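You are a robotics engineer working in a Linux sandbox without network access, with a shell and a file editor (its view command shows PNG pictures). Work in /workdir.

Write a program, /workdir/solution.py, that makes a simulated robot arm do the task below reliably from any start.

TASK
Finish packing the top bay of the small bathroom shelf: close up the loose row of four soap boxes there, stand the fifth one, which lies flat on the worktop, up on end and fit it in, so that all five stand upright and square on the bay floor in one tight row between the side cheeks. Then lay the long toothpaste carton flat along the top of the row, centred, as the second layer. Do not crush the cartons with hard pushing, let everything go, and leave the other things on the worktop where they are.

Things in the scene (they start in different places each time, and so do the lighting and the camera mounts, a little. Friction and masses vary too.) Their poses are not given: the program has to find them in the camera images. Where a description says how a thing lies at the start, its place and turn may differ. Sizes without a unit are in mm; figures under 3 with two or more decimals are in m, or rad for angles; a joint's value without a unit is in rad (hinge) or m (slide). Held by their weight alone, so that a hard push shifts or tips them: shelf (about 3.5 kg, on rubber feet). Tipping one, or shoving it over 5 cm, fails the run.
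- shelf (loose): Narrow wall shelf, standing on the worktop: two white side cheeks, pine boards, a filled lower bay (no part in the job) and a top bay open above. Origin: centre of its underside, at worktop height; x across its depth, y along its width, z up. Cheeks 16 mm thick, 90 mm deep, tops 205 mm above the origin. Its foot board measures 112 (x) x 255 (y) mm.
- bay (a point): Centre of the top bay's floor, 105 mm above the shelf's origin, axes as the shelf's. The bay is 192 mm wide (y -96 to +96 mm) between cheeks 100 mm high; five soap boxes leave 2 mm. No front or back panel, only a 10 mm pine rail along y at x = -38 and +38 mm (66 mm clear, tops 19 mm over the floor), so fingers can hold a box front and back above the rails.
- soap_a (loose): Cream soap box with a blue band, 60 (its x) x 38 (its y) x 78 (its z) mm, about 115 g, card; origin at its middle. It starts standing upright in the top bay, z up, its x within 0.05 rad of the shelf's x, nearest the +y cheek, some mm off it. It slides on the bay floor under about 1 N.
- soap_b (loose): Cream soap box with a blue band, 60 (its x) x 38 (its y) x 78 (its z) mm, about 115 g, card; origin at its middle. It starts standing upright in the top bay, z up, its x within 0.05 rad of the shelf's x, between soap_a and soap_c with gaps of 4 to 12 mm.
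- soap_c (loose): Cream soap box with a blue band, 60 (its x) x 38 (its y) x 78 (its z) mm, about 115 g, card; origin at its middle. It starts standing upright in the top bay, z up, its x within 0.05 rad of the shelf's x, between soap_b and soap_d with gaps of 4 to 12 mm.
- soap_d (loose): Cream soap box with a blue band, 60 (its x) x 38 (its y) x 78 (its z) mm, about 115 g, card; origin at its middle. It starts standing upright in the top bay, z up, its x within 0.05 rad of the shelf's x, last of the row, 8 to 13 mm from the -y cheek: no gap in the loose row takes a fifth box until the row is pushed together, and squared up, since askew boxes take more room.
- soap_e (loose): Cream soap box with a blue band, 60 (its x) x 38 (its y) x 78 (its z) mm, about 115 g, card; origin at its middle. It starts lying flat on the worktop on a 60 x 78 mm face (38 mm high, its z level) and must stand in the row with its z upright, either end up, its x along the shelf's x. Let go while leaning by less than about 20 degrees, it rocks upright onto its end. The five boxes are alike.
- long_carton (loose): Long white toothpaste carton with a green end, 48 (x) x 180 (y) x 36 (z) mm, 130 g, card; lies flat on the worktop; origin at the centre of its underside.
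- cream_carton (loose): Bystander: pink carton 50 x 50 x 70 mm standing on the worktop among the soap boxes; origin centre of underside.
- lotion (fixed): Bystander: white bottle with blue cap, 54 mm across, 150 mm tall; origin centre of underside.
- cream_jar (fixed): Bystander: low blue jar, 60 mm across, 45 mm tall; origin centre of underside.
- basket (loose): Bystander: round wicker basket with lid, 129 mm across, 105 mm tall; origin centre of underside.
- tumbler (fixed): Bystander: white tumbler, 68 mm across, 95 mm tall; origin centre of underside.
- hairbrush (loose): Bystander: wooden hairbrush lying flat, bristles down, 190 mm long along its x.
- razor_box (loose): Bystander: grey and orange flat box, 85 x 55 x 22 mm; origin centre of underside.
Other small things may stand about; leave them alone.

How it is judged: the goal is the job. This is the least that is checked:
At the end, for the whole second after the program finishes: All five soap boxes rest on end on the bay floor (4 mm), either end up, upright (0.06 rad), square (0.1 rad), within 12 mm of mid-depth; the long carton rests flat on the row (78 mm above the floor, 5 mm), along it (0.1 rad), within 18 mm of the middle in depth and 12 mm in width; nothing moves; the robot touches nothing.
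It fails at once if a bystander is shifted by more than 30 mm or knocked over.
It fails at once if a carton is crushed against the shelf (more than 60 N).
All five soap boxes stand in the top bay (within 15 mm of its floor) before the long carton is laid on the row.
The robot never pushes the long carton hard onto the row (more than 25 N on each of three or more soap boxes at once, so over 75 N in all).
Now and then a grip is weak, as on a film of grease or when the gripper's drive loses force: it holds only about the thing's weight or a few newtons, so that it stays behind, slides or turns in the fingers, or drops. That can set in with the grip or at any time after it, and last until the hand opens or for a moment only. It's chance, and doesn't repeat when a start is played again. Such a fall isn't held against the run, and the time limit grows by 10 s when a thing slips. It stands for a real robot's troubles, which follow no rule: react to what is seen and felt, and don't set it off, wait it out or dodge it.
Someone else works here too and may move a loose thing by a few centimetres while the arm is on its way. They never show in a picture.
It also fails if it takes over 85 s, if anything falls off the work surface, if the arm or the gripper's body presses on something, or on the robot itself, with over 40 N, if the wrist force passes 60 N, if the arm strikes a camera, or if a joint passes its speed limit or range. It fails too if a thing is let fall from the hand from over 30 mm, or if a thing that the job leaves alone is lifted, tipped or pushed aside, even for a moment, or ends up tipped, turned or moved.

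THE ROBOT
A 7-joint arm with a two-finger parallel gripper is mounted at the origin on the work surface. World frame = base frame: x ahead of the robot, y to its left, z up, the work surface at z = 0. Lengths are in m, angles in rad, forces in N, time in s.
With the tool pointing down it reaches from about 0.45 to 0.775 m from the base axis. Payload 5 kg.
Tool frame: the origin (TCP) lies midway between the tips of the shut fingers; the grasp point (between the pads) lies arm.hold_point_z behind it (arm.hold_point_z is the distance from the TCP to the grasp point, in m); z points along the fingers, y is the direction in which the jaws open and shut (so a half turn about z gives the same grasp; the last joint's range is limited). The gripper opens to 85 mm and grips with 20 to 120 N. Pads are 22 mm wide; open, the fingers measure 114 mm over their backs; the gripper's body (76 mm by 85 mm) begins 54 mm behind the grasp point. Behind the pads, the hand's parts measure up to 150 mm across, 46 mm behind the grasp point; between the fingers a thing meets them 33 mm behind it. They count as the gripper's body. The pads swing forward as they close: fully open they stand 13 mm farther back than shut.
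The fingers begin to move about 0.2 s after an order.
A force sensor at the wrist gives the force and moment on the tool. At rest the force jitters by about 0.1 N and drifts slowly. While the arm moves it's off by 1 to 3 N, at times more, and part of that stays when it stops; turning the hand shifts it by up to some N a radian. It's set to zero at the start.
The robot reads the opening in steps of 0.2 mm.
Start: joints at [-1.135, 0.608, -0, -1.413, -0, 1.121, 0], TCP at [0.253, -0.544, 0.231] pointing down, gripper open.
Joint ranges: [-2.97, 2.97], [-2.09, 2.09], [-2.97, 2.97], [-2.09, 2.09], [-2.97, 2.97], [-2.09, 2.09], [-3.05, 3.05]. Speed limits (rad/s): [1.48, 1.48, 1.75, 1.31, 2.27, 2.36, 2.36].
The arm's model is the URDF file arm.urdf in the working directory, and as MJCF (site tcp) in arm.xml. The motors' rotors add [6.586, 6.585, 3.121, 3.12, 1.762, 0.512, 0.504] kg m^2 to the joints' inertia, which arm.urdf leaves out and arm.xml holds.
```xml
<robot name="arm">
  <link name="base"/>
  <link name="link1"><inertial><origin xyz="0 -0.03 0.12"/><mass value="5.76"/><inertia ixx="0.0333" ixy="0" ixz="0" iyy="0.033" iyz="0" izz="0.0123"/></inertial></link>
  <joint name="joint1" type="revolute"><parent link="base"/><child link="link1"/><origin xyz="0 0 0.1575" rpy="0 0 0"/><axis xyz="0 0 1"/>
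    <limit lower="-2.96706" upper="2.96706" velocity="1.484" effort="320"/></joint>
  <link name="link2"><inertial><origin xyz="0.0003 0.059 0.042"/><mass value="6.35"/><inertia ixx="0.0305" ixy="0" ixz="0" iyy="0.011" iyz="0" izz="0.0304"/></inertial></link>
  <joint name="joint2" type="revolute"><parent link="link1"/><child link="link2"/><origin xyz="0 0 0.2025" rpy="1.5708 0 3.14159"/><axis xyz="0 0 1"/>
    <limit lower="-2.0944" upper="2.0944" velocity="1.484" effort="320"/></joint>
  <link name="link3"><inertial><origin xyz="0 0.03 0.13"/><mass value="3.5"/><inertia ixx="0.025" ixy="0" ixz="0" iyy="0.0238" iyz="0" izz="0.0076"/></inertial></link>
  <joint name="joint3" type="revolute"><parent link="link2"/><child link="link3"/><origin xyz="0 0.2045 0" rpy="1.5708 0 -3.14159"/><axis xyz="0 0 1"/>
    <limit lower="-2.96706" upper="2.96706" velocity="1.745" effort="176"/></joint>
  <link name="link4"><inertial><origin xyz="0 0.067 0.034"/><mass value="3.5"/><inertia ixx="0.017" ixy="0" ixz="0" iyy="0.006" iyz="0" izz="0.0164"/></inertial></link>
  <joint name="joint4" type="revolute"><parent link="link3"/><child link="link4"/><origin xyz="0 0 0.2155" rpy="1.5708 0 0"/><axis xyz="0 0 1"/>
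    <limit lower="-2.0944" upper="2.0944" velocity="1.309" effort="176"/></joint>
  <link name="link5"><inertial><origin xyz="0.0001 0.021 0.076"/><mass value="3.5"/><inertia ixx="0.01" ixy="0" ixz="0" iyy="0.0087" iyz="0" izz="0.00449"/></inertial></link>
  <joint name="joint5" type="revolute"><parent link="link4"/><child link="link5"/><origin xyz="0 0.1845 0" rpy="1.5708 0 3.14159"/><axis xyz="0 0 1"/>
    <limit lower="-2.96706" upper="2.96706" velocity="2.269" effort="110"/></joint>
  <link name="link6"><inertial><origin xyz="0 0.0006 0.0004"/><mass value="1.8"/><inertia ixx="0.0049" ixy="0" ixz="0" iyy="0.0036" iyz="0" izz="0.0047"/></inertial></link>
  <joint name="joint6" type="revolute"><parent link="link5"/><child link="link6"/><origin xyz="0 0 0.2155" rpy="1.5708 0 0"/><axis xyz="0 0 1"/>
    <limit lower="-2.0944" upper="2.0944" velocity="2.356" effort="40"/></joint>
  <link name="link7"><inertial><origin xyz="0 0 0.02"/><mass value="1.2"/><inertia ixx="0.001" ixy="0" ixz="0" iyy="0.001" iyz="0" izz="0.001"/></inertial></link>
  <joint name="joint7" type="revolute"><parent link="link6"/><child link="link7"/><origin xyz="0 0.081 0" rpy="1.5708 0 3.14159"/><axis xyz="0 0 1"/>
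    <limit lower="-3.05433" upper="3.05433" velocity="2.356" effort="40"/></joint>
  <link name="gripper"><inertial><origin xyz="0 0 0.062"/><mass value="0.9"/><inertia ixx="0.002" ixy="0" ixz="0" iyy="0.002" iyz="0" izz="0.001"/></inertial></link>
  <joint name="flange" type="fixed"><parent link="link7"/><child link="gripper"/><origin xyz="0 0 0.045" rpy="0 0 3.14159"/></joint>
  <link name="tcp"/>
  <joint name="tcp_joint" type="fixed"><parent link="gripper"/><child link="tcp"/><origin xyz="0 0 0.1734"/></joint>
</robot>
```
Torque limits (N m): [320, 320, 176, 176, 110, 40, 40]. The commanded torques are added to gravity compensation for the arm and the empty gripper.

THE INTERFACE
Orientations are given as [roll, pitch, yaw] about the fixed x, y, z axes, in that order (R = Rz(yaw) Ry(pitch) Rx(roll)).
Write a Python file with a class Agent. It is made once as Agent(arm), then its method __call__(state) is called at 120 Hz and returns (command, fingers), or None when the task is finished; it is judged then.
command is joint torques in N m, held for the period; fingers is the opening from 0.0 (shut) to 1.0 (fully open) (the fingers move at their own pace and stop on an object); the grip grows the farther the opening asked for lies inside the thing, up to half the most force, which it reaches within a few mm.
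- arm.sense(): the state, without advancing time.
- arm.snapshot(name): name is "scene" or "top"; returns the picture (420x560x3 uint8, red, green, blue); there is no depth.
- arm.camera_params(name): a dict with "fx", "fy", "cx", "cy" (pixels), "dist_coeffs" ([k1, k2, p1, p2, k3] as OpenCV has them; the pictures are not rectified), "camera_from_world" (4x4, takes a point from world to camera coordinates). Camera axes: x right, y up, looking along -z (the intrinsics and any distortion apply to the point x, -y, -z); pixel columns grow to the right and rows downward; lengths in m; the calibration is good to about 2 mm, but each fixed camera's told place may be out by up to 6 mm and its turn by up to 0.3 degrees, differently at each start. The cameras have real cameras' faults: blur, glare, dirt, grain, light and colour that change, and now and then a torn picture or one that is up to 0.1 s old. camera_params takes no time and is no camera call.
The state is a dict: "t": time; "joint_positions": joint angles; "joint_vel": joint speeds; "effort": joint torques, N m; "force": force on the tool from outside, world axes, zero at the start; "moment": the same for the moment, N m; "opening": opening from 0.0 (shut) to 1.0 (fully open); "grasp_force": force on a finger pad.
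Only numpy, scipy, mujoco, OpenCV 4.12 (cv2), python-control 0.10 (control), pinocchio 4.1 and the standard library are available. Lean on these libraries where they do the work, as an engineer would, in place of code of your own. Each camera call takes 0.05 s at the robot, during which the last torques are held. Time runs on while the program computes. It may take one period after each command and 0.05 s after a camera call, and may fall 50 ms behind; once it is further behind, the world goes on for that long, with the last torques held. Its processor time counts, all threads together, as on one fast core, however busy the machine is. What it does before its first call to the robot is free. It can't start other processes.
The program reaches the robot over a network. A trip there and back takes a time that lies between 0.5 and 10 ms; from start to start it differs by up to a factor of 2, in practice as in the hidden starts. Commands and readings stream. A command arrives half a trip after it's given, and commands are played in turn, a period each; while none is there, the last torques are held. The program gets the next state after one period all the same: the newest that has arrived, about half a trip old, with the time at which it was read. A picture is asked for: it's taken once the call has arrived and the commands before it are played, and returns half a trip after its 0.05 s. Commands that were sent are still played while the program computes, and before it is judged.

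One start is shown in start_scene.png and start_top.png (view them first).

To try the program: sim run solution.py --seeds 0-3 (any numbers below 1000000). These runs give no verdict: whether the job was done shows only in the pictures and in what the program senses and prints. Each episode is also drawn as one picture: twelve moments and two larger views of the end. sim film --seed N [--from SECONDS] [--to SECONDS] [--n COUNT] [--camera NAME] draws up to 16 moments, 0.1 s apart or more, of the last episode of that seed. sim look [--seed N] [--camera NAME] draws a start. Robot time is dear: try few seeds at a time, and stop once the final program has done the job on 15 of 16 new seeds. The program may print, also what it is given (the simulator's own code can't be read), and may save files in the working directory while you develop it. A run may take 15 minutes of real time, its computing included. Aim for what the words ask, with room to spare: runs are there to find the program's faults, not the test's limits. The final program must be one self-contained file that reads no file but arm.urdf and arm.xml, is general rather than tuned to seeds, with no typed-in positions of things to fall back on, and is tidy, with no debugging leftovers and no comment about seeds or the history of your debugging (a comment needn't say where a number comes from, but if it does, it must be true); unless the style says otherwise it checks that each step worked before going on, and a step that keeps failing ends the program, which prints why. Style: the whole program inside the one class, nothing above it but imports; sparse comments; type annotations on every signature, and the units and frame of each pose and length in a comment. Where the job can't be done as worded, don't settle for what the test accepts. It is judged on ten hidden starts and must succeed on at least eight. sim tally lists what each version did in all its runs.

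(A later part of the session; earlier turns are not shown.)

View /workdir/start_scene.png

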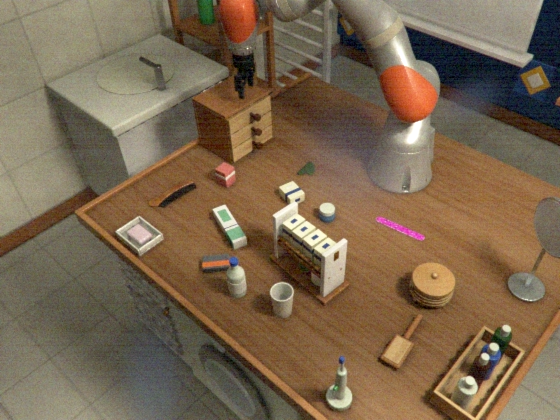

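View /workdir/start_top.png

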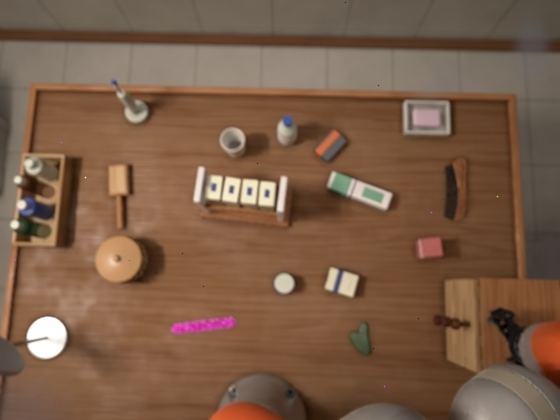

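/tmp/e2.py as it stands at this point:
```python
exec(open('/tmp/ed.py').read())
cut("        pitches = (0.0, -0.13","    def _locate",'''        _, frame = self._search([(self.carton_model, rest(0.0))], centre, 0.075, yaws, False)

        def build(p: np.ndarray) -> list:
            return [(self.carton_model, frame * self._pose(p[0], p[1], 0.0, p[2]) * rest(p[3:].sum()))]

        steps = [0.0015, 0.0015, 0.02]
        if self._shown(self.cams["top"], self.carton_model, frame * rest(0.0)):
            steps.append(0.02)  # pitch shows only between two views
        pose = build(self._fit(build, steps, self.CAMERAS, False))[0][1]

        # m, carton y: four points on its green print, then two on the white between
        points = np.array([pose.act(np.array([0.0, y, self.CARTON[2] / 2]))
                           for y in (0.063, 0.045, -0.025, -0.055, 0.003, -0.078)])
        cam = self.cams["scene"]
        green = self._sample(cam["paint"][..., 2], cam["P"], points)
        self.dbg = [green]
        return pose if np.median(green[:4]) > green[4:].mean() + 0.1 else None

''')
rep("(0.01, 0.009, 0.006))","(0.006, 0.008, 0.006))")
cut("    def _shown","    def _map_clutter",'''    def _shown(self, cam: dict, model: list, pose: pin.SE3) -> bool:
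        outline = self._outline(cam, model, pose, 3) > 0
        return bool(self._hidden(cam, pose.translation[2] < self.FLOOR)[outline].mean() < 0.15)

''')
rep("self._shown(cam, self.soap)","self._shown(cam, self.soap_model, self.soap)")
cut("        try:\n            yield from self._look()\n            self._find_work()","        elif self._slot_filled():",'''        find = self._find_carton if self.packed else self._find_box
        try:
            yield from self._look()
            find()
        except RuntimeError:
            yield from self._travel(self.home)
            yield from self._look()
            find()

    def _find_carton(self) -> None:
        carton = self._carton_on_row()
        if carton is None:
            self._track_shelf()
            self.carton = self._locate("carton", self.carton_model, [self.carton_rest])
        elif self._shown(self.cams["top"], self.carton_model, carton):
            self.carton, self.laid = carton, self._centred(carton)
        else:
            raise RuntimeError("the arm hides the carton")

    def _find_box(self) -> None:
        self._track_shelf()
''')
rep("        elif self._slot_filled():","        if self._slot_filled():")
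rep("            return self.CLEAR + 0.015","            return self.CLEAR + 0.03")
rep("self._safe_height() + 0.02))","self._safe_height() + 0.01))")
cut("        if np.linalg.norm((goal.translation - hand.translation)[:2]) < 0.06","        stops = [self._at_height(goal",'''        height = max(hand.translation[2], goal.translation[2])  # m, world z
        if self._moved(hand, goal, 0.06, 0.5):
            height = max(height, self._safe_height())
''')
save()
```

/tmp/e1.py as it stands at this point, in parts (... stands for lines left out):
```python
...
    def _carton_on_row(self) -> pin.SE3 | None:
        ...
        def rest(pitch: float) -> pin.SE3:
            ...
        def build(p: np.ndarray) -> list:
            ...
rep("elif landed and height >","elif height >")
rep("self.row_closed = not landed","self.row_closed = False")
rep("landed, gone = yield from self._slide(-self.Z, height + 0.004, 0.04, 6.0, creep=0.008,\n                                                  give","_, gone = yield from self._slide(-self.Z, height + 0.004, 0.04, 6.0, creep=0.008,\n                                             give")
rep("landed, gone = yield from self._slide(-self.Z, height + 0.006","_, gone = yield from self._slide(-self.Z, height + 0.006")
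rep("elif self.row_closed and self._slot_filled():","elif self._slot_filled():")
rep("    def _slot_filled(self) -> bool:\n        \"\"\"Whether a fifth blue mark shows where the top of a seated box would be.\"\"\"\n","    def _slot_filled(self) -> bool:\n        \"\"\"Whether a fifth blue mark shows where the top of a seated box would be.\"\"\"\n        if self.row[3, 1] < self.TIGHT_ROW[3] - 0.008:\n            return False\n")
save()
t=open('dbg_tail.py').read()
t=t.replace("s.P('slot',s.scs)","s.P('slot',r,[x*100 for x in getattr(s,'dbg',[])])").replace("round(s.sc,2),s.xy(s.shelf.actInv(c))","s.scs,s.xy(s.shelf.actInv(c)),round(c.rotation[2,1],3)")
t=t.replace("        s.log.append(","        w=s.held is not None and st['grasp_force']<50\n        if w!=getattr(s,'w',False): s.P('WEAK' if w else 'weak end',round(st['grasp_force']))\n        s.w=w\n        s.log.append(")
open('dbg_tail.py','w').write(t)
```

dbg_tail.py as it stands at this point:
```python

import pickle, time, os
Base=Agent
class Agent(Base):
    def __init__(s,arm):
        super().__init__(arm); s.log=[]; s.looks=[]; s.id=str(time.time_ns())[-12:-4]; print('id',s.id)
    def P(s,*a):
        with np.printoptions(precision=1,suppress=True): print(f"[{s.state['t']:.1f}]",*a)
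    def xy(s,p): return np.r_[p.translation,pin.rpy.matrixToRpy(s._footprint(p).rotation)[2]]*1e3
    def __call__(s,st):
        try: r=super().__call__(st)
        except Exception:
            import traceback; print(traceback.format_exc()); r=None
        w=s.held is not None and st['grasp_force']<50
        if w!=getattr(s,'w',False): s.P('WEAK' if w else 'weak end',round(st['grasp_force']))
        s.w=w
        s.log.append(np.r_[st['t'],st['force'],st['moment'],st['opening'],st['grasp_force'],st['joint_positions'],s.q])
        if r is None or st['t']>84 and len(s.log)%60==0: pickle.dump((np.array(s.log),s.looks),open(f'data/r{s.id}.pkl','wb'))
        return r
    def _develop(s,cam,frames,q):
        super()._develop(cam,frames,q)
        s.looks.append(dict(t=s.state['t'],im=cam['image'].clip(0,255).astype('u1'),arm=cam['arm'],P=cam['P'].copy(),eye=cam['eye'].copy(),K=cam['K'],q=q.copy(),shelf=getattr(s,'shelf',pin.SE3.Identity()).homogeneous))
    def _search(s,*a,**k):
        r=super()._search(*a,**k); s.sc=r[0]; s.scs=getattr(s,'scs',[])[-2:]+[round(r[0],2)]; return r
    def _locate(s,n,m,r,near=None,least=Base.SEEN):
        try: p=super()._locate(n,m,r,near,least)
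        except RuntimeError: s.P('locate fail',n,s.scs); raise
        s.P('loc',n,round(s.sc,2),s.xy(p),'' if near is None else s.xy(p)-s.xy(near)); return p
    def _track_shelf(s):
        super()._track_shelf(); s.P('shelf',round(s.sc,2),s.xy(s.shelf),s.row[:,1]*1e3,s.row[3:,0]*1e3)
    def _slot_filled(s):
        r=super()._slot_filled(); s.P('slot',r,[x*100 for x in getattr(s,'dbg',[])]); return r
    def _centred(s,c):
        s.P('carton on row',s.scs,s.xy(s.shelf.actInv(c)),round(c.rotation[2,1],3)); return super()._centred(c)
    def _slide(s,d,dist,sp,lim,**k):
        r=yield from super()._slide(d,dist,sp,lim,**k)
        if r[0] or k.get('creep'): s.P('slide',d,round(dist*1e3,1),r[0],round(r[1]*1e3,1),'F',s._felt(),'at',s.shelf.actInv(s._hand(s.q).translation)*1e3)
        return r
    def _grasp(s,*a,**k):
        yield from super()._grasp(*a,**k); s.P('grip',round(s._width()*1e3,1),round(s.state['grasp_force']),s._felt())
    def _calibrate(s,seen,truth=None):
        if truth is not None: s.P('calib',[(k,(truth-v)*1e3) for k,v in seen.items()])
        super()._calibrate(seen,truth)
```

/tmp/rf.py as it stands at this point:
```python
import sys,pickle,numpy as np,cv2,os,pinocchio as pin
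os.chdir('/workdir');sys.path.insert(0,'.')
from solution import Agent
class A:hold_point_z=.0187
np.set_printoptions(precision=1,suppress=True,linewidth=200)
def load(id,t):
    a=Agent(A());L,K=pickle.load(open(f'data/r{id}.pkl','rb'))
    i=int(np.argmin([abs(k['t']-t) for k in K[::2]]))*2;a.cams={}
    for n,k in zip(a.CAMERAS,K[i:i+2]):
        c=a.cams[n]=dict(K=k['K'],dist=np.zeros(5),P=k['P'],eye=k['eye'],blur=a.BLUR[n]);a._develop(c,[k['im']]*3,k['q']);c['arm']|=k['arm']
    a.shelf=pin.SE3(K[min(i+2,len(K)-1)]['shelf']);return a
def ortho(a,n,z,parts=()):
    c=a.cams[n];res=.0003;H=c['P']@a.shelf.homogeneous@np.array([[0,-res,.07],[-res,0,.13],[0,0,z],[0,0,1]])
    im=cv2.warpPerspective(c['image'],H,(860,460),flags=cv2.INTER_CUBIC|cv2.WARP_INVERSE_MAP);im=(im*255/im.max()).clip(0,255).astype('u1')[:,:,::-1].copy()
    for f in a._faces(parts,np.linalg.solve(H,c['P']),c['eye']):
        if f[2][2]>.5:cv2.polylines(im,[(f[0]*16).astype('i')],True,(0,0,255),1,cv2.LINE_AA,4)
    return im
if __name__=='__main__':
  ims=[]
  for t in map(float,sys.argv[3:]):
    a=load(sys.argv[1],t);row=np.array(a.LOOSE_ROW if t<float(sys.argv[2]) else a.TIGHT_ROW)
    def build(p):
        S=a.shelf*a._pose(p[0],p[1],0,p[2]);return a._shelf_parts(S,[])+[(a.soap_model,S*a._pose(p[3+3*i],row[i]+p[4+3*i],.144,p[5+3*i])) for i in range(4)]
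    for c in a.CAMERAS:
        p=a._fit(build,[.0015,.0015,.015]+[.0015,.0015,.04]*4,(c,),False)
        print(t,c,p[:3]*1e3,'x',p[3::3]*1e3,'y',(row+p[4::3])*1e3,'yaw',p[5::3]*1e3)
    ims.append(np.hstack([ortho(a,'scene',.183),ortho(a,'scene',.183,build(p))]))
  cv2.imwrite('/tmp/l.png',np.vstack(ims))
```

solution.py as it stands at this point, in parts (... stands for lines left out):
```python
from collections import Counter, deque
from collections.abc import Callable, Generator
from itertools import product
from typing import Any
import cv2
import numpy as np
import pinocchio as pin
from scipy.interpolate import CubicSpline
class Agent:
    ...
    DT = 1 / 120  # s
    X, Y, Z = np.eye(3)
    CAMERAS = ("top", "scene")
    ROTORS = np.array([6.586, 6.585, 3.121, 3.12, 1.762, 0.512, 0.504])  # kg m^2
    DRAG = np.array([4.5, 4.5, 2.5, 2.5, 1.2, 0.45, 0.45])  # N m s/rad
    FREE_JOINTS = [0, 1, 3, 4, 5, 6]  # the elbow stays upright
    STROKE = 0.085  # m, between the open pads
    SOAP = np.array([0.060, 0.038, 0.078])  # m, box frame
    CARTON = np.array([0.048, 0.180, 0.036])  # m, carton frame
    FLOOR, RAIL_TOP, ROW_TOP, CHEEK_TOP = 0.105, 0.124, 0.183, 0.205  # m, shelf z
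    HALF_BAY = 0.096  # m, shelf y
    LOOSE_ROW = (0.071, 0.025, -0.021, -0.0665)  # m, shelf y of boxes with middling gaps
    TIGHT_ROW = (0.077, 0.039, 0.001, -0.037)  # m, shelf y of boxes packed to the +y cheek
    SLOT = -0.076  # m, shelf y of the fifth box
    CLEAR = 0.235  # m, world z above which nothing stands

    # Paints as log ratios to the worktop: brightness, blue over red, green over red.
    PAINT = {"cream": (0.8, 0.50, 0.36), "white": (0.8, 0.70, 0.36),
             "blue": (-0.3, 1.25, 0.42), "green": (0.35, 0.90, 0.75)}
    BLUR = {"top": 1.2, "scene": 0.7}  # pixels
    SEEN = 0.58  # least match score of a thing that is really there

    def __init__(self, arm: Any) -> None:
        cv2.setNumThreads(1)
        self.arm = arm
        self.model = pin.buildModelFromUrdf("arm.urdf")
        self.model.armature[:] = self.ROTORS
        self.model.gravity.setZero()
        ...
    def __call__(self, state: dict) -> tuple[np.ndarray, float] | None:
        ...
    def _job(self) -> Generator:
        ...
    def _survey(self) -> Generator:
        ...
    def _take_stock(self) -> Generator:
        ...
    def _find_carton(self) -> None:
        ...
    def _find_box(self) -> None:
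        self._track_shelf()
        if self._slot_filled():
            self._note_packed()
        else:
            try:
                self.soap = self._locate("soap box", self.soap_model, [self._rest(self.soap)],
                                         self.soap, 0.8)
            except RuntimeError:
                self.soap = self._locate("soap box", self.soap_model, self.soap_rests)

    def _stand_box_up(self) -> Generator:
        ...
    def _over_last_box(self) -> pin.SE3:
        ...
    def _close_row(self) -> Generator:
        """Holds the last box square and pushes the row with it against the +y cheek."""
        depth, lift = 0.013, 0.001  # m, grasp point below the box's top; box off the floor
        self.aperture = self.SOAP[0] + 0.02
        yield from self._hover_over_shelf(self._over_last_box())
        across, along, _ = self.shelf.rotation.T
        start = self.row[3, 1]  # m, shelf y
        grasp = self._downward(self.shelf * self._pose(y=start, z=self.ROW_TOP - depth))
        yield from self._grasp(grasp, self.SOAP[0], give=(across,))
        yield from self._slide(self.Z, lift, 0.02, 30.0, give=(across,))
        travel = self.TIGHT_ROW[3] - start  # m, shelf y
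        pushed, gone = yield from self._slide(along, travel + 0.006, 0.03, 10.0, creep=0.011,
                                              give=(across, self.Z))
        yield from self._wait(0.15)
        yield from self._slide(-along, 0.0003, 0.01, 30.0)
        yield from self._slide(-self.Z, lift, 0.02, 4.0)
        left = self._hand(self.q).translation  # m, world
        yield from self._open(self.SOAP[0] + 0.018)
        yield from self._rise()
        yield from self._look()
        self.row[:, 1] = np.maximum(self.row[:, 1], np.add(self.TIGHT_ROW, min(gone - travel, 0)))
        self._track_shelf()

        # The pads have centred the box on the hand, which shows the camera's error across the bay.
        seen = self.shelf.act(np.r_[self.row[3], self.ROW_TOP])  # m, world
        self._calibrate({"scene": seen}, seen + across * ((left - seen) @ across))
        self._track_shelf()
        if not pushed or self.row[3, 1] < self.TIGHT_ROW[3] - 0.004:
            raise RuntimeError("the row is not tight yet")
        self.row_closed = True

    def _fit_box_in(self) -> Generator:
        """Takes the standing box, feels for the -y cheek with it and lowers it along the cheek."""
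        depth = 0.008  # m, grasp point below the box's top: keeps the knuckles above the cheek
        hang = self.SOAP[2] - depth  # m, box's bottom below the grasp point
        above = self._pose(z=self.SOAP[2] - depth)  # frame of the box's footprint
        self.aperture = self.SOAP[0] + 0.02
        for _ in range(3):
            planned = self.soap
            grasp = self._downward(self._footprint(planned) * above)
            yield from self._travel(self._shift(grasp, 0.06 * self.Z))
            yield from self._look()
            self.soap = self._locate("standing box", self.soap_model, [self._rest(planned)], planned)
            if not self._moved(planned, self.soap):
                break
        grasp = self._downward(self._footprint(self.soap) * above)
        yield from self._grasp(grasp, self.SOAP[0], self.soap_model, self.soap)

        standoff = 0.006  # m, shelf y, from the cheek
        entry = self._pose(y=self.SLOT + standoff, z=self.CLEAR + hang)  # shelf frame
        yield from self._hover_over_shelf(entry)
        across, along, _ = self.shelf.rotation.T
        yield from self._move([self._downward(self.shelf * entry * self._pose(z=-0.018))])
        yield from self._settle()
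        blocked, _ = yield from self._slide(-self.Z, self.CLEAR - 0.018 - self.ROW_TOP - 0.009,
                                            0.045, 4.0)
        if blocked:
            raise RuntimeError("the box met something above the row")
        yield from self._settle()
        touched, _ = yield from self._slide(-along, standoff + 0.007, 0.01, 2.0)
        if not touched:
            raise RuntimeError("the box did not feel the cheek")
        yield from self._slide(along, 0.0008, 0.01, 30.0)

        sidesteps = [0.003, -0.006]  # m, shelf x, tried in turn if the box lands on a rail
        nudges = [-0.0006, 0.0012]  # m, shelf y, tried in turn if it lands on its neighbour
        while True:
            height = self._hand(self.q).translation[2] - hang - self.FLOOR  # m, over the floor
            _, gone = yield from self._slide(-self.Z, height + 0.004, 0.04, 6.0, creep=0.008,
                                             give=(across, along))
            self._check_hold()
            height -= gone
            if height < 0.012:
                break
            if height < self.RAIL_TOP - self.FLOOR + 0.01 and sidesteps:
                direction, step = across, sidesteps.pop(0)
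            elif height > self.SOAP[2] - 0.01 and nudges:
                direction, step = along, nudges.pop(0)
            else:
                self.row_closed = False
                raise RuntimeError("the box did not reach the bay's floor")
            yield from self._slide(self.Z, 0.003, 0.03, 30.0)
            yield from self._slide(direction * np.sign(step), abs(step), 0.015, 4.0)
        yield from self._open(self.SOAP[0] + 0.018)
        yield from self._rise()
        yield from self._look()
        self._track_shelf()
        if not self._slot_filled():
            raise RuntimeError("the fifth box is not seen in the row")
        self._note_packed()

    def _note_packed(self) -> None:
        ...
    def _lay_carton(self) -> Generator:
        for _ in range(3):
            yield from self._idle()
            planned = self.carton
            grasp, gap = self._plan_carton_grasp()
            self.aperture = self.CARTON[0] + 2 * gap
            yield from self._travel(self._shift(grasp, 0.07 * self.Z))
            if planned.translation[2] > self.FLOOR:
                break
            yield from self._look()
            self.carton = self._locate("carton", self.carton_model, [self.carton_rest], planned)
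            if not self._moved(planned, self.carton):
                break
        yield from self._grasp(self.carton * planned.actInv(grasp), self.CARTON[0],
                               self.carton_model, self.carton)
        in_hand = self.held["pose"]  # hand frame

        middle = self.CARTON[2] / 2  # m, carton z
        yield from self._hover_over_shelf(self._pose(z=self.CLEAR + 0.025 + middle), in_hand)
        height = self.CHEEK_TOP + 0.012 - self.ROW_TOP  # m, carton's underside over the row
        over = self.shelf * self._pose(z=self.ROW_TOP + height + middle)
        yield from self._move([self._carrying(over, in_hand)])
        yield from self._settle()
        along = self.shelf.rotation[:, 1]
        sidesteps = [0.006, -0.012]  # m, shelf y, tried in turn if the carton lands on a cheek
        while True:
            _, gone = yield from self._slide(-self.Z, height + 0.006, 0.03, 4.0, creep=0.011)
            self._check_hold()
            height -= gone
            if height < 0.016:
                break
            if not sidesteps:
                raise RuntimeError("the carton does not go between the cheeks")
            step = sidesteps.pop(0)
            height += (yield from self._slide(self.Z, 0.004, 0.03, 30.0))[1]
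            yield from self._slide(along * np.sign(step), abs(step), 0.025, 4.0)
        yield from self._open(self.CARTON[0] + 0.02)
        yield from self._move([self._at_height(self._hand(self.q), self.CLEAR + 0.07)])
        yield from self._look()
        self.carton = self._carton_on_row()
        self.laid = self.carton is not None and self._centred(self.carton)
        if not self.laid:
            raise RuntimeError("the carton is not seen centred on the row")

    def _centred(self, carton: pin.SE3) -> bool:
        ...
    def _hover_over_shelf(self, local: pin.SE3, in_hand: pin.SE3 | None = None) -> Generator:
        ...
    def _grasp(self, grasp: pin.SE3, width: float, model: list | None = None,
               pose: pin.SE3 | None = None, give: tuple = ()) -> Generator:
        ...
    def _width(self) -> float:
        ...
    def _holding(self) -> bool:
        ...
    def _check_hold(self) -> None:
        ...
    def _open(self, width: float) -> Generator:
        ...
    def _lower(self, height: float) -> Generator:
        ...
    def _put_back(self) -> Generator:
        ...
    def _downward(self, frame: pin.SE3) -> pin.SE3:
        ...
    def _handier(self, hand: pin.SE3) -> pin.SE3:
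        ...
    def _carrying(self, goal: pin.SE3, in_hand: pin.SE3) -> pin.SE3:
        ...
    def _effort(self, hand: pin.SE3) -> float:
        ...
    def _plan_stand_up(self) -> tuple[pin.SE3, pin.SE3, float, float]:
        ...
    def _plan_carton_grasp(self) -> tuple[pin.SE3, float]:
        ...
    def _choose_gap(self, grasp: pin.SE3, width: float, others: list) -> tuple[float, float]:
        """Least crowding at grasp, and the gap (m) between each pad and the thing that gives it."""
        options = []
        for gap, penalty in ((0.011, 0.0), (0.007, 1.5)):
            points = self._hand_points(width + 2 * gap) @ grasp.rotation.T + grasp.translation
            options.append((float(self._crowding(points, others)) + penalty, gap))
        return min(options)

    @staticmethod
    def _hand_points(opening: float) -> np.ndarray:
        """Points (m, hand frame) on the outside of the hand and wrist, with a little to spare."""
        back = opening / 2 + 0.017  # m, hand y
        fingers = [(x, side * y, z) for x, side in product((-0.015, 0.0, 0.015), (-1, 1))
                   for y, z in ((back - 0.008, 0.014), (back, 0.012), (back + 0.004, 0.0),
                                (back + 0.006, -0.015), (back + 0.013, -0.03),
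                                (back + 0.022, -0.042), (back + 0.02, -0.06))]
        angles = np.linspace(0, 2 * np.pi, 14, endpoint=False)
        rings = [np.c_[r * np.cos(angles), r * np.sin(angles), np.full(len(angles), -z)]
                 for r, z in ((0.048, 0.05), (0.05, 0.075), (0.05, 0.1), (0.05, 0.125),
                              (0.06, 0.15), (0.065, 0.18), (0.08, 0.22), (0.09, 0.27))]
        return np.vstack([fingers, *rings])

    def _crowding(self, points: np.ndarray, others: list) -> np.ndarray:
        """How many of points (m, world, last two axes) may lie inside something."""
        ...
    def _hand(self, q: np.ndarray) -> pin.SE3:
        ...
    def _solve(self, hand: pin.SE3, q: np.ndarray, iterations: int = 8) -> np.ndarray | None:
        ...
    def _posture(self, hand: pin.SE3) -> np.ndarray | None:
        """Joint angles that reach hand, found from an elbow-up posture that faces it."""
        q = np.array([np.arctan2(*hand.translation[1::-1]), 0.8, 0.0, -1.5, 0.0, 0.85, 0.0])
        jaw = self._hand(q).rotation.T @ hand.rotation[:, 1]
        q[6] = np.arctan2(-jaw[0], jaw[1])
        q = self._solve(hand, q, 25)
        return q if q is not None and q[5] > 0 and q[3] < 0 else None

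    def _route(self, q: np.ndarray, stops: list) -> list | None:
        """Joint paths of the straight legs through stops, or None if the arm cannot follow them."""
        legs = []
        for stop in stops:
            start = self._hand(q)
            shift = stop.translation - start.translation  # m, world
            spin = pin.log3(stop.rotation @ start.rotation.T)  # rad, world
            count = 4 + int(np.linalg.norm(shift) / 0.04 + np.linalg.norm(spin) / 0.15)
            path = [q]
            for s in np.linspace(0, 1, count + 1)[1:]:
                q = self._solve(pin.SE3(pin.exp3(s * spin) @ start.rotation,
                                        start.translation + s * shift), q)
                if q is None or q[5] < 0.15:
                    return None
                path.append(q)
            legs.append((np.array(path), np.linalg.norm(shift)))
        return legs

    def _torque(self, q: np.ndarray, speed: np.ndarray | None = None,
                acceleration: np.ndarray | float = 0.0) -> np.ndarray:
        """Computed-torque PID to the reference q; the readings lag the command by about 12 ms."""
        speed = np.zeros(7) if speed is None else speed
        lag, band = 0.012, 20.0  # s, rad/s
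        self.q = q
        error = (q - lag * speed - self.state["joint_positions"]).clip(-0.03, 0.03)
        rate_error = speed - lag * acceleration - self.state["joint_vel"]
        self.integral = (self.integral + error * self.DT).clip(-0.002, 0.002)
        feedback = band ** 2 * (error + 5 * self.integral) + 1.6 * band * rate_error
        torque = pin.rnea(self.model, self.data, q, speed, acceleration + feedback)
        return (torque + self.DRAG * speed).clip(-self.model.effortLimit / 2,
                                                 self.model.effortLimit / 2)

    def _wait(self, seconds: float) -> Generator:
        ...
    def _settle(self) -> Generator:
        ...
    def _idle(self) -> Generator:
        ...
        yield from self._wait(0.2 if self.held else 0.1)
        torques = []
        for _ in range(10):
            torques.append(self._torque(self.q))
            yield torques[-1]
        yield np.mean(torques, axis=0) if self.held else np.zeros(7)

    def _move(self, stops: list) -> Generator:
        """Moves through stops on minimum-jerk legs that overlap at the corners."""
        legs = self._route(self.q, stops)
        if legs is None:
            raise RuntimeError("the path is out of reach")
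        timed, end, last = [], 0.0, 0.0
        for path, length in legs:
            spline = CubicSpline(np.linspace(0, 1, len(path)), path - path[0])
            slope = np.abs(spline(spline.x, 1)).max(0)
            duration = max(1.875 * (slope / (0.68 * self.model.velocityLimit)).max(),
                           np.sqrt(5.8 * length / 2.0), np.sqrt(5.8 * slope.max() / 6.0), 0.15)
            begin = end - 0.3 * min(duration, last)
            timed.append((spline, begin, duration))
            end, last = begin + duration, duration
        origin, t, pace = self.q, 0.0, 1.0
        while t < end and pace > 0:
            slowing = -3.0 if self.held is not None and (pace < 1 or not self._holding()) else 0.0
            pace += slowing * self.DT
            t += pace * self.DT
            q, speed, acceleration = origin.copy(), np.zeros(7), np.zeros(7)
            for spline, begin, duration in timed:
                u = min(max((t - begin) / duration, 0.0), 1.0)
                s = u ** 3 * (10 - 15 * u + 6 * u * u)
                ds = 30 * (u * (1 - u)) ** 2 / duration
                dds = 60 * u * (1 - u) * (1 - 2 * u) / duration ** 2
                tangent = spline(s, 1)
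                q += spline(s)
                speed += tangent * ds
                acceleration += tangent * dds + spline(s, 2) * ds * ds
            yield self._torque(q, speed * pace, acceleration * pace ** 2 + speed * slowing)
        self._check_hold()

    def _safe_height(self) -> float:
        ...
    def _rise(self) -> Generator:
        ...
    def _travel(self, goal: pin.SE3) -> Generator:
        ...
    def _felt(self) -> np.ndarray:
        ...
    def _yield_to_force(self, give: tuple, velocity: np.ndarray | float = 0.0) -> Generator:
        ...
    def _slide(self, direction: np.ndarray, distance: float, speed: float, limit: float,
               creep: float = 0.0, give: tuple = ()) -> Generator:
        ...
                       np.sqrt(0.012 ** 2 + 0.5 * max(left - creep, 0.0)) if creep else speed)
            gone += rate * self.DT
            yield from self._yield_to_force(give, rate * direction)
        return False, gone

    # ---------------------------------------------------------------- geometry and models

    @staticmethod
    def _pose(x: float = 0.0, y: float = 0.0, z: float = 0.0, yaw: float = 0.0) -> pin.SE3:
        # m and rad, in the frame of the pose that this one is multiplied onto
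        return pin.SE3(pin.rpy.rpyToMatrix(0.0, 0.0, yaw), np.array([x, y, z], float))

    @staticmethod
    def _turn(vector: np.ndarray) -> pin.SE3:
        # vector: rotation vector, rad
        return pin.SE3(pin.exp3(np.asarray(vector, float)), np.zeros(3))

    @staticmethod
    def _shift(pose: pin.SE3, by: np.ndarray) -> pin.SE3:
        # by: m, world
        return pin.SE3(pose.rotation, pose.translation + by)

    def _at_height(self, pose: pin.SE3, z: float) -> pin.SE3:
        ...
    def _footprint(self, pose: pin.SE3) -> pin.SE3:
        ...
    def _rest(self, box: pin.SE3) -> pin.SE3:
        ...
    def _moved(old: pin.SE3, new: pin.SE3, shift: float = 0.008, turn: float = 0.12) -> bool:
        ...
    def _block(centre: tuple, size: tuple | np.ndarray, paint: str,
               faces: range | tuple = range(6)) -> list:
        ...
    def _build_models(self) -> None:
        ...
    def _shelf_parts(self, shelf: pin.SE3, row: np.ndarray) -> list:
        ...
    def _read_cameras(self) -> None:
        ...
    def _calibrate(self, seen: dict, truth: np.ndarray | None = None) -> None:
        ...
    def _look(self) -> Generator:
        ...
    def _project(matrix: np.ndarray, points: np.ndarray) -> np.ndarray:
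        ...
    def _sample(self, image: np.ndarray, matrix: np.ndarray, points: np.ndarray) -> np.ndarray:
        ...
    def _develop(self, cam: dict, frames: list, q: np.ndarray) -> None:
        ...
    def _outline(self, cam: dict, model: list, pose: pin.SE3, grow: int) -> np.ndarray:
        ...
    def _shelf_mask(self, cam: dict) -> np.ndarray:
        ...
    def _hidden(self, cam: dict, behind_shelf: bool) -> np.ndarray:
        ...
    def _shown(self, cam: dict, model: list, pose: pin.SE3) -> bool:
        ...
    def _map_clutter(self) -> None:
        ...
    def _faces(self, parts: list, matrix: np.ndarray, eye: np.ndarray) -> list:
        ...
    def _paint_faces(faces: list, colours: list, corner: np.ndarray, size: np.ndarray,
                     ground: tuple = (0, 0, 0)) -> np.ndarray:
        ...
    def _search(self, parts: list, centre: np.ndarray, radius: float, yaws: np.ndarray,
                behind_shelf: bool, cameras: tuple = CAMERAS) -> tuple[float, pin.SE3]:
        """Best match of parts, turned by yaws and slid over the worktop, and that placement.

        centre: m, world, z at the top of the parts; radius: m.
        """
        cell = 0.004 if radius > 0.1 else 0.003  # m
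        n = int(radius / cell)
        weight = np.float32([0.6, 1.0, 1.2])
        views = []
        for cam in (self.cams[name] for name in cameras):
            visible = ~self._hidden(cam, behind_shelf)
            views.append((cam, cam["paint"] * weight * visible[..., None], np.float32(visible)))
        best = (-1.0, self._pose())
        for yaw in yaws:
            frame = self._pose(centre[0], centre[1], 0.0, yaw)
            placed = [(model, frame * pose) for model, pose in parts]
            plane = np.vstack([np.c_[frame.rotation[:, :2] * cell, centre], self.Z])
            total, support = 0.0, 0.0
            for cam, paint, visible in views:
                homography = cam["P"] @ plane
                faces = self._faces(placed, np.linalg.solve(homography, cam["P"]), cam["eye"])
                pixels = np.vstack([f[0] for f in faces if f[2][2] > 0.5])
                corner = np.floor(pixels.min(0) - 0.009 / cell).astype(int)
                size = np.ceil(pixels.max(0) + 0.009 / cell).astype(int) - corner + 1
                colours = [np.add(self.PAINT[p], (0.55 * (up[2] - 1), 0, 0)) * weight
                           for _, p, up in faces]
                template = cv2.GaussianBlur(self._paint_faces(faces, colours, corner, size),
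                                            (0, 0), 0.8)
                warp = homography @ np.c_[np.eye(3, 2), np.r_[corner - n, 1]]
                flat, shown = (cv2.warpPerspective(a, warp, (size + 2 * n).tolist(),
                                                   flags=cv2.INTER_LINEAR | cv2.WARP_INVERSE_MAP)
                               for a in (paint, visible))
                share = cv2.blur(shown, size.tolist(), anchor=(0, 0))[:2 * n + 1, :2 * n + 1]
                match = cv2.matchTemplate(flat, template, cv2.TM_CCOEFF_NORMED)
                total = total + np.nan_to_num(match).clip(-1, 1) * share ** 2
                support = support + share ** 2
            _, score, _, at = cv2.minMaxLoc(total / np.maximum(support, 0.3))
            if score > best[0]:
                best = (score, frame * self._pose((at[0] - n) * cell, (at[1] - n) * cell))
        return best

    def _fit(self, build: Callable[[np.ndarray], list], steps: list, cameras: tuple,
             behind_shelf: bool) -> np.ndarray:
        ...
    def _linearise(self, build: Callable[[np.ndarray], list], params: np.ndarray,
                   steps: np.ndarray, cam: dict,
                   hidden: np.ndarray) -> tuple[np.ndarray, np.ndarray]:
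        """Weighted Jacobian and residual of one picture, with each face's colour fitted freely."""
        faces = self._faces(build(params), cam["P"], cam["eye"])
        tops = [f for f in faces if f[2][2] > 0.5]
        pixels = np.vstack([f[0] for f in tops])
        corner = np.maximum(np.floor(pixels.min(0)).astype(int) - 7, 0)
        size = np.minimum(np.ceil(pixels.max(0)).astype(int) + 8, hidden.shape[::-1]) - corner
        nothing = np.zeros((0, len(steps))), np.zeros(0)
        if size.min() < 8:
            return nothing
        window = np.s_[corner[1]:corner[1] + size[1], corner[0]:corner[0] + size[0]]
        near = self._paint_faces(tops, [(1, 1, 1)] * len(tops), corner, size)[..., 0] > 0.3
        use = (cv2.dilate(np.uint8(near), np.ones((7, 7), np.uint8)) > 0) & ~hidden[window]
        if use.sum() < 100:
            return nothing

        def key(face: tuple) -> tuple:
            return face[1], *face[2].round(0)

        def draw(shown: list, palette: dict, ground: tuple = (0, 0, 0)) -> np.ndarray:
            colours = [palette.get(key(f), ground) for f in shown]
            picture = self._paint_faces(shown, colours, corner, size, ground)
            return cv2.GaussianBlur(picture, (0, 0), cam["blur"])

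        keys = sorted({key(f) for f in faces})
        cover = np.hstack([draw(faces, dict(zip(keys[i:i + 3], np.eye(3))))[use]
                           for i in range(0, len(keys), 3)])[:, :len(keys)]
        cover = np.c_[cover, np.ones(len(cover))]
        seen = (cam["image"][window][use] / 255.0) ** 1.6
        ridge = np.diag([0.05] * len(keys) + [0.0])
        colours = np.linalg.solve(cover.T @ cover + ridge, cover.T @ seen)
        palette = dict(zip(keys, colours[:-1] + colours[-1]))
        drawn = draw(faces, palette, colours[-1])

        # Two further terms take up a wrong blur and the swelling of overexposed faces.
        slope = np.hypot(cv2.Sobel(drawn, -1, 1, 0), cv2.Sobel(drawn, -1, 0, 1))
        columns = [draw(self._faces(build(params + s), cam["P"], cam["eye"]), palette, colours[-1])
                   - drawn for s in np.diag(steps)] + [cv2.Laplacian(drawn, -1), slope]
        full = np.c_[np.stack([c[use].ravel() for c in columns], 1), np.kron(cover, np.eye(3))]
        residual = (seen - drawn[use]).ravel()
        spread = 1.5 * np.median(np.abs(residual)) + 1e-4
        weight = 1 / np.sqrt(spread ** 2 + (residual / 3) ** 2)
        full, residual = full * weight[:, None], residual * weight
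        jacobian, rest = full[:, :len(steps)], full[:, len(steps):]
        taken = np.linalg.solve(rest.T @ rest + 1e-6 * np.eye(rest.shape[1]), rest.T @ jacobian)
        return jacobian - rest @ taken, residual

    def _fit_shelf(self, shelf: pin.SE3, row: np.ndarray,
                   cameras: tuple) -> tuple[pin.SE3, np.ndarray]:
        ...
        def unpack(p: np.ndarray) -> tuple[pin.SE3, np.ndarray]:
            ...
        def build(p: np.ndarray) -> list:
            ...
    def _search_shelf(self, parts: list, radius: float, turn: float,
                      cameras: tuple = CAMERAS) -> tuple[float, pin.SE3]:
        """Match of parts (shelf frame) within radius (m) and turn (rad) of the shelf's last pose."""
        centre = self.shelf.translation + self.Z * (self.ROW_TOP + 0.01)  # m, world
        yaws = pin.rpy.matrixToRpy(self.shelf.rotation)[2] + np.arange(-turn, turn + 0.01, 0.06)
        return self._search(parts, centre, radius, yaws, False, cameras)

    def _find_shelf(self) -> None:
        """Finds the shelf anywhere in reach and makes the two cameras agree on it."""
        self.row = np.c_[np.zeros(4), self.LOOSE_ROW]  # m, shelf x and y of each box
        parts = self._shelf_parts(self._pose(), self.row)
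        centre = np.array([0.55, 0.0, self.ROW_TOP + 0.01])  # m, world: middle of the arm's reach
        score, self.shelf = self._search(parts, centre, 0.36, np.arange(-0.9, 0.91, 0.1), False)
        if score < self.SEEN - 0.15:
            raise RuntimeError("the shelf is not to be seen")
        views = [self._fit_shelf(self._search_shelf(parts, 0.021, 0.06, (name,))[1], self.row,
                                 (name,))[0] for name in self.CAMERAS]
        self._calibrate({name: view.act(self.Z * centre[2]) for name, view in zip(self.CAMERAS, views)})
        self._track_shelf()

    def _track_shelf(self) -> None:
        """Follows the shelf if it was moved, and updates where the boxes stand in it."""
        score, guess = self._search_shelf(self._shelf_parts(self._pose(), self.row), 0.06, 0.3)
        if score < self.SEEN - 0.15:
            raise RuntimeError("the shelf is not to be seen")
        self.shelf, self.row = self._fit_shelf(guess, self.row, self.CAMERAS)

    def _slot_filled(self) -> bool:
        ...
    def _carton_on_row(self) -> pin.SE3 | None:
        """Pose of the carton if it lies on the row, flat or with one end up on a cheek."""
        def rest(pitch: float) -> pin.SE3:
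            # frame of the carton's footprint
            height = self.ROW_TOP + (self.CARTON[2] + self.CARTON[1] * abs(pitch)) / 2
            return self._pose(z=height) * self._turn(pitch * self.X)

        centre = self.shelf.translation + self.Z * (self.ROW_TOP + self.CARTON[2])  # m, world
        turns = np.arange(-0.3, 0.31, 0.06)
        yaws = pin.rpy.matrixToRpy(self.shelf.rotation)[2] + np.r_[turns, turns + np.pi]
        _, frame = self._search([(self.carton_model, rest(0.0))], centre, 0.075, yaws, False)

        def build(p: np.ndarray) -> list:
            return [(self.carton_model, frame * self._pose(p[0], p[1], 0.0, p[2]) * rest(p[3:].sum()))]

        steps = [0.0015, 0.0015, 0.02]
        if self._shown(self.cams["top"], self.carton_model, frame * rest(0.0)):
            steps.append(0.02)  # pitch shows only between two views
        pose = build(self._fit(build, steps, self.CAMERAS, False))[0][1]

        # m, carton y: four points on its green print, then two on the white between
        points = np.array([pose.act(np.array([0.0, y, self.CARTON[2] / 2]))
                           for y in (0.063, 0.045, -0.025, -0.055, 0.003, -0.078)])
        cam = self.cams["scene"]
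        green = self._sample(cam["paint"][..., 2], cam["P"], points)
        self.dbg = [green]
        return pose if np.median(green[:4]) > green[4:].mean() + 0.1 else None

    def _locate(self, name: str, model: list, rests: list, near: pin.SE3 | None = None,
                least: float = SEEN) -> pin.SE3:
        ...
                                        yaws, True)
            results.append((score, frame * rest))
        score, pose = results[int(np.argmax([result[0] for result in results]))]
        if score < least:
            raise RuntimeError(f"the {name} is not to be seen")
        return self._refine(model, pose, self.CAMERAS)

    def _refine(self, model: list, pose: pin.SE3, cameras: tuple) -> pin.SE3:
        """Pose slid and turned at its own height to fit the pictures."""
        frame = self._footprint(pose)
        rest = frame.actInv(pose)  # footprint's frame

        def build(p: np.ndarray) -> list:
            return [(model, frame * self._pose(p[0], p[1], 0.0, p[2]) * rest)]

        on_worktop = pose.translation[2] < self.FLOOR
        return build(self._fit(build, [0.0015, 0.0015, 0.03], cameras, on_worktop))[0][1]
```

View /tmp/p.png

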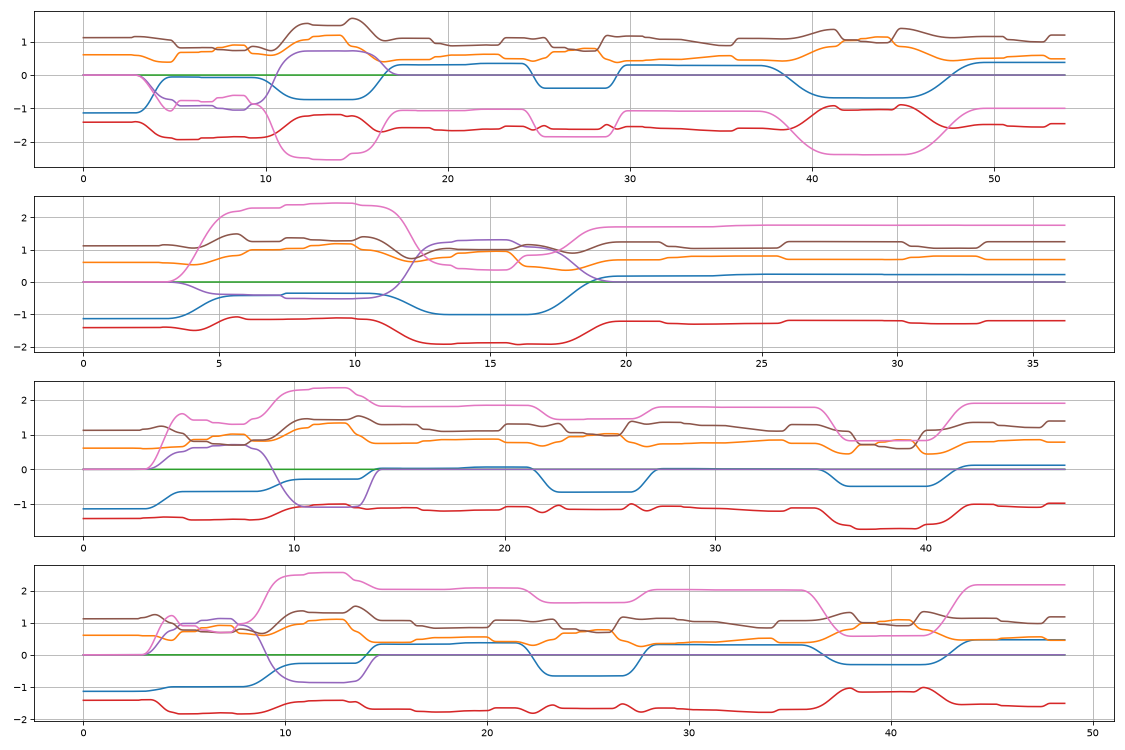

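```bash
cd /workdir; cat > /tmp/e3.py <<'E'
exec(open('/tmp/ed.py').read())
cut("    def _route(","    def _torque",'''    def _route(self, q: np.ndarray, stops: list) -> list | None:
        """Joint paths and lengths (m) of the legs through stops, which arc about the base."""
        legs = []
        for stop in stops:
            start = self._hand(q)
            bearings = [np.arctan2(*pose.translation[1::-1]) for pose in (start, stop)]  # rad
            swing = bearings[1] - bearings[0]
            end = self._pose(yaw=-swing) * stop
            shift = end.translation - start.translation  # m, world
            spin = pin.log3(end.rotation @ start.rotation.T)  # rad, world
            length = np.hypot(np.linalg.norm(shift), swing * np.linalg.norm(end.translation[:2]))
            path = [q]
            for s in np.linspace(0, 1, 5 + int(length / 0.04 + np.linalg.norm(spin) / 0.15))[1:]:
                hand = pin.SE3(pin.exp3(s * spin) @ start.rotation, start.translation + s * shift)
                q = self._solve(self._pose(yaw=s * swing) * hand, q)
                if q is None or q[5] < 0.15:
                    return None
                path.append(q)
            legs.append((np.array(path), length))
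        return legs

''')
cut("            slope = np.abs(spline(spline.x","            begin = end",'''            profiles = [self._profile(spline, u) for u in np.linspace(0, 1, 21)]
            _, speed, acceleration = np.abs(profiles).max(0)
            duration = max((speed / (0.7 * self.model.velocityLimit)).max(),
                           np.sqrt(acceleration.max() / 6.0), np.sqrt(5.8 * length / 1.8), 0.15)
''')
cut("            q, speed, acceleration = origin.copy()","        self._check_hold()\n\n    def _safe",'''            moved, speed, acceleration = sum(
                self._profile(spline, (t - begin) / duration) / [[1], [duration], [duration ** 2]]
                for spline, begin, duration in timed)
            yield self._torque(origin + moved, speed * pace,
                               acceleration * pace ** 2 + speed * slowing)
''')
rep("    def _move(self",'''    @staticmethod
    def _profile(spline: CubicSpline, u: float) -> np.ndarray:
        """Joint offsets and their two derivatives at the share u of a minimum-jerk leg."""
        u = min(max(u, 0.0), 1.0)
        s, ds = u ** 3 * (10 - 15 * u + 6 * u * u), 30 * (u * (1 - u)) ** 2
        tangent = spline(s, 1)
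        return np.array([spline(s), tangent * ds,
                         tangent * 60 * u * (1 - u) * (1 - 2 * u) + spline(s, 2) * ds * ds])

    def _move(self''')
rep("self.row[3, 1] < self.TIGHT_ROW[3] - 0.004","self.row[3, 1] < self.TIGHT_ROW[3] - 0.006")

# candidates
rep('''cameras: tuple = CAMERAS) -> tuple[float, pin.SE3]:
        """Best match of parts, turned by yaws and slid over the worktop, and that placement.
''','''cameras: tuple = CAMERAS, count: int = 1) -> list:
        """The count best distinct (score, placement) of parts turned by yaws and slid level.
''')
rep("        best = (-1.0, self._pose())\n","        peaks = []\n")
cut("            _, score, _, at = cv2.minMaxLoc(total","    def _fit(",'''            scores = total / np.maximum(support, 0.3)
            for _ in range(count):
                _, score, _, at = cv2.minMaxLoc(scores)
                peaks.append((score, frame * self._pose((at[0] - n) * cell, (at[1] - n) * cell)))
                cv2.circle(scores, at, int(0.04 / cell), -1.0, -1)
        best = []
        for i in np.argsort([-peak[0] for peak in peaks]):
            if len(best) < count and all(self._moved(peaks[i][1], b[1], 0.04, np.inf) for b in best):
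                best.append(peaks[i])
        return best

    def _print_match(self, model: list, pose: pin.SE3) -> float:
        """Correlation of the picture with the print that the thing would show at pose."""
        for cam in (self.cams["scene"], self.cams["top"]):
            faces = self._faces([(model, pose)], cam["P"], cam["eye"])
            corner, size, window = self._window(faces, cam)
            if size.min() < 8:
                continue
            plain = self.PAINT[model[0][2]]
            ink, shade = (cv2.GaussianBlur(self._paint_faces(faces, colours, corner, size), (0, 0),
                                           cam["blur"]) for colours in
                          ([np.subtract(self.PAINT[f[1]], plain) for f in faces],
                           [f[2] for f in faces]))
            inside = cv2.erode(self._outline(cam, model, pose, 1), np.ones((3, 3), np.uint8))
            use = (inside > 0) & ~self._hidden(cam, pose.translation[2] < self.FLOOR)
            if np.sum(ink[use[window]] ** 2) > 0.3 * np.sum(ink ** 2):
                both, shade = np.c_[ink[use[window]], cam["paint"][use]], shade[use[window]]
                both = both - shade @ np.linalg.lstsq(shade, both, rcond=1e-3)[0]
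                return float(np.corrcoef(both[:, :3].ravel(), both[:, 3:].ravel())[0, 1])
        return 0.0

    @staticmethod
    def _window(faces: list, cam: dict) -> tuple[np.ndarray, np.ndarray, tuple]:
        """Corner, size (pixels) and slices of the part of the picture around faces."""
        pixels = np.vstack([face[0] for face in faces])
        corner = np.maximum(np.floor(pixels.min(0)).astype(int) - 7, 0)
        end = np.minimum(np.ceil(pixels.max(0)).astype(int) + 8, cam["arm"].shape[::-1])
        return corner, end - corner, np.s_[corner[1]:end[1], corner[0]:end[0]]

''')
cut("        pixels = np.vstack([f[0] for f in tops])","        nothing =","        corner, size, window = self._window(tops, cam)\n")
rep("        window = np.s_[corner[1]:corner[1] + size[1], corner[0]:corner[0] + size[0]]\n","")
rep("yaws, False, cameras)","yaws, False, cameras)[0]")
rep("np.arange(-0.9, 0.91, 0.1), False)","np.arange(-0.9, 0.91, 0.1), False)[0]")
rep("centre, 0.075, yaws, False)","centre, 0.075, yaws, False)[0]")
cut("\n        # m, carton y: four points","    def _refine",'''        return pose if self._print_match(self.carton_model, pose) > self.PRINTED else None

    def _locate(self, name: str, model: list, rests: list, near: pin.SE3 | None = None) -> pin.SE3:
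        """Pose of a thing on the worktop, near a former pose or else anywhere in reach.

        rests: the poses in which it may lie, in the frame of its footprint.
        """
        found, best = None, 0.0
        for rest in rests:
            parts, top = [(model, rest)], 2 * rest.translation[2]  # m, world z
            if near is None:
                matches = self._search(parts, np.array([0.5, -0.1, top]), 0.42,
                                       np.arange(0, 2 * np.pi, np.pi / 16), True, count=3)
                guesses = [frame for score, frame in matches if score > self.SEEN]
                radius, turns = 0.015, np.r_[-0.1:0.11:0.1, np.pi - 0.1:np.pi + 0.11:0.1]
            else:
                guesses, radius, turns = [self._footprint(near)], 0.066, np.arange(-0.6, 0.61, 0.1)
            for guess in guesses:
                yaws = pin.rpy.matrixToRpy(guess.rotation)[2] + turns
                score, frame = self._search(parts, np.r_[guess.translation[:2], top], radius, yaws,
                                            True)[0]
                if score > self.SEEN:
                    pose = self._refine(model, frame * rest, self.CAMERAS)
                    printed = self._print_match(model, pose)
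                    self.note(score, printed, pose)
                    if printed > self.PRINTED and score + printed > best:
                        found, best = pose, score + printed
            if best > 1.7:
                break
        if found is None:
            raise RuntimeError(f"the {name} is not to be seen")
        return found

''')
rep("    SEEN = 0.58  # least match score of a thing that is really there\n","    SEEN, PRINTED = 0.45, 0.55  # least correlation of a thing's look, and of its print alone\n")
rep("self.SEEN - 0.15","self.SEEN")
rep("[self._rest(self.soap)],\n                                         self.soap, 0.8)","[self._rest(self.soap)],\n                                         self.soap)")
save()
t=open('dbg_tail.py').read()
t=t.replace(",least=Base.SEEN):","):").replace("(n,m,r,near,least)","(n,m,r,near)").replace("s.sc=r[0];","s.sc=r[0][0];").replace("[round(r[0],2)]","[round(r[0][0],2)]")
t=t.replace("s.P('loc',n,round(s.sc,2),","s.P('loc',n,round(s.sc,2),round(s._print_match(m,p),2),").replace("s.scs,s.xy(s.shelf.actInv(c))","round(s._print_match(s.carton_model,c),2),s.xy(s.shelf.actInv(c))")
open('dbg_tail.py','w').write(t)
E
python /tmp/e3.py; cat > /tmp/t4.py <<'E'
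import sys,glob,time;sys.argv=['']
exec(open('/tmp/rf.py').read().split("if __name__")[0])
N=[]
Agent.note=lambda s,a,b,p:N.append(f"{a:.2f}/{b:.2f}@{p.translation[0]*1e3:.0f},{p.translation[1]*1e3:.0f},{p.translation[2]*1e3:.0f}")
for f in sorted(glob.glob('data/r*.pkl'))[1:]:
    id=f[6:-4];K=pickle.load(open(f,'rb'))[1]
    for i in (0,len(K)//4*2,len(K)-2):
        a=load(id,K[i]['t']);N.clear();t0=time.process_time()
        try:p=a._locate('s',a.soap_model,a.soap_rests).translation*1e3
        except RuntimeError:p=None
        c=a._carton_on_row()
        print(id,round(K[i]['t']),p,round(time.process_time()-t0,1),*N,'| row',None if c is None else round(a._print_match(a.carton_model,c),2))
    a=load(id,0);N.clear();a._locate('c',a.carton_model,[a.carton_rest]);print('   carton',*N)
E
OMP_NUM_THREADS=1 python /tmp/t4.py
```

```text
75255252 0 None 2.0 0.83/0.45@397,-195,19 0.58/0.02@528,-277,19 0.59/0.19@850,-474,19 0.63/-0.02@403,-193,30 0.58/-0.11@401,278,30 0.56/0.36@785,-79,30 0.55/0.06@859,-436,39 0.53/-0.09@774,-79,39 0.60/0.26@859,-437,39 0.56/-0.11@764,-79,39 | row None
75255252 25 [ 402.5 -256.2   39. ] 2.0 0.74/-0.08@378,-273,19 0.64/0.21@561,-199,19 0.62/0.02@534,-283,19 0.69/0.01@392,-274,30 0.64/0.03@564,-201,30 0.65/0.06@542,-267,30 0.93/-0.07@402,-256,39 0.56/-0.10@99,-50,39 0.66/-0.15@555,-260,39 0.93/0.92@402,-256,39 0.56/0.09@98,-51,39 0.66/0.19@551,-263,39 | row None
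75255252 48 [ 87.6 -71.7  39. ] 2.0 0.60/-0.09@402,-48,19 0.55/0.34@850,-482,19 0.48/0.34@79,-55,19 0.60/0.46@89,-63,30 0.55/-0.09@416,-39,30 0.51/0.29@785,-88,30 0.70/-0.08@358,456,39 0.55/0.58@88,-72,39 0.57/0.17@42,126,39 0.70/0.30@357,454,39 0.62/-0.14@47,129,39 0.54/-0.18@65,-72,39 | row 0.93
Traceback (most recent call last):
  File "/tmp/t4.py", line 13, in <module>
    a=load(id,0);N.clear();a._locate('c',a.carton_model,[a.carton_rest]);print('   carton',*N)
                           ~~~~~~~~~^^^^^^^^^^^^^^^^^^^^^^^^^^^^^^^^^^^^
  File "/workdir/solution.py", line 1175, in _locate
    raise RuntimeError(f"the {name} is not to be seen")
RuntimeError: the c is not to be seen
```

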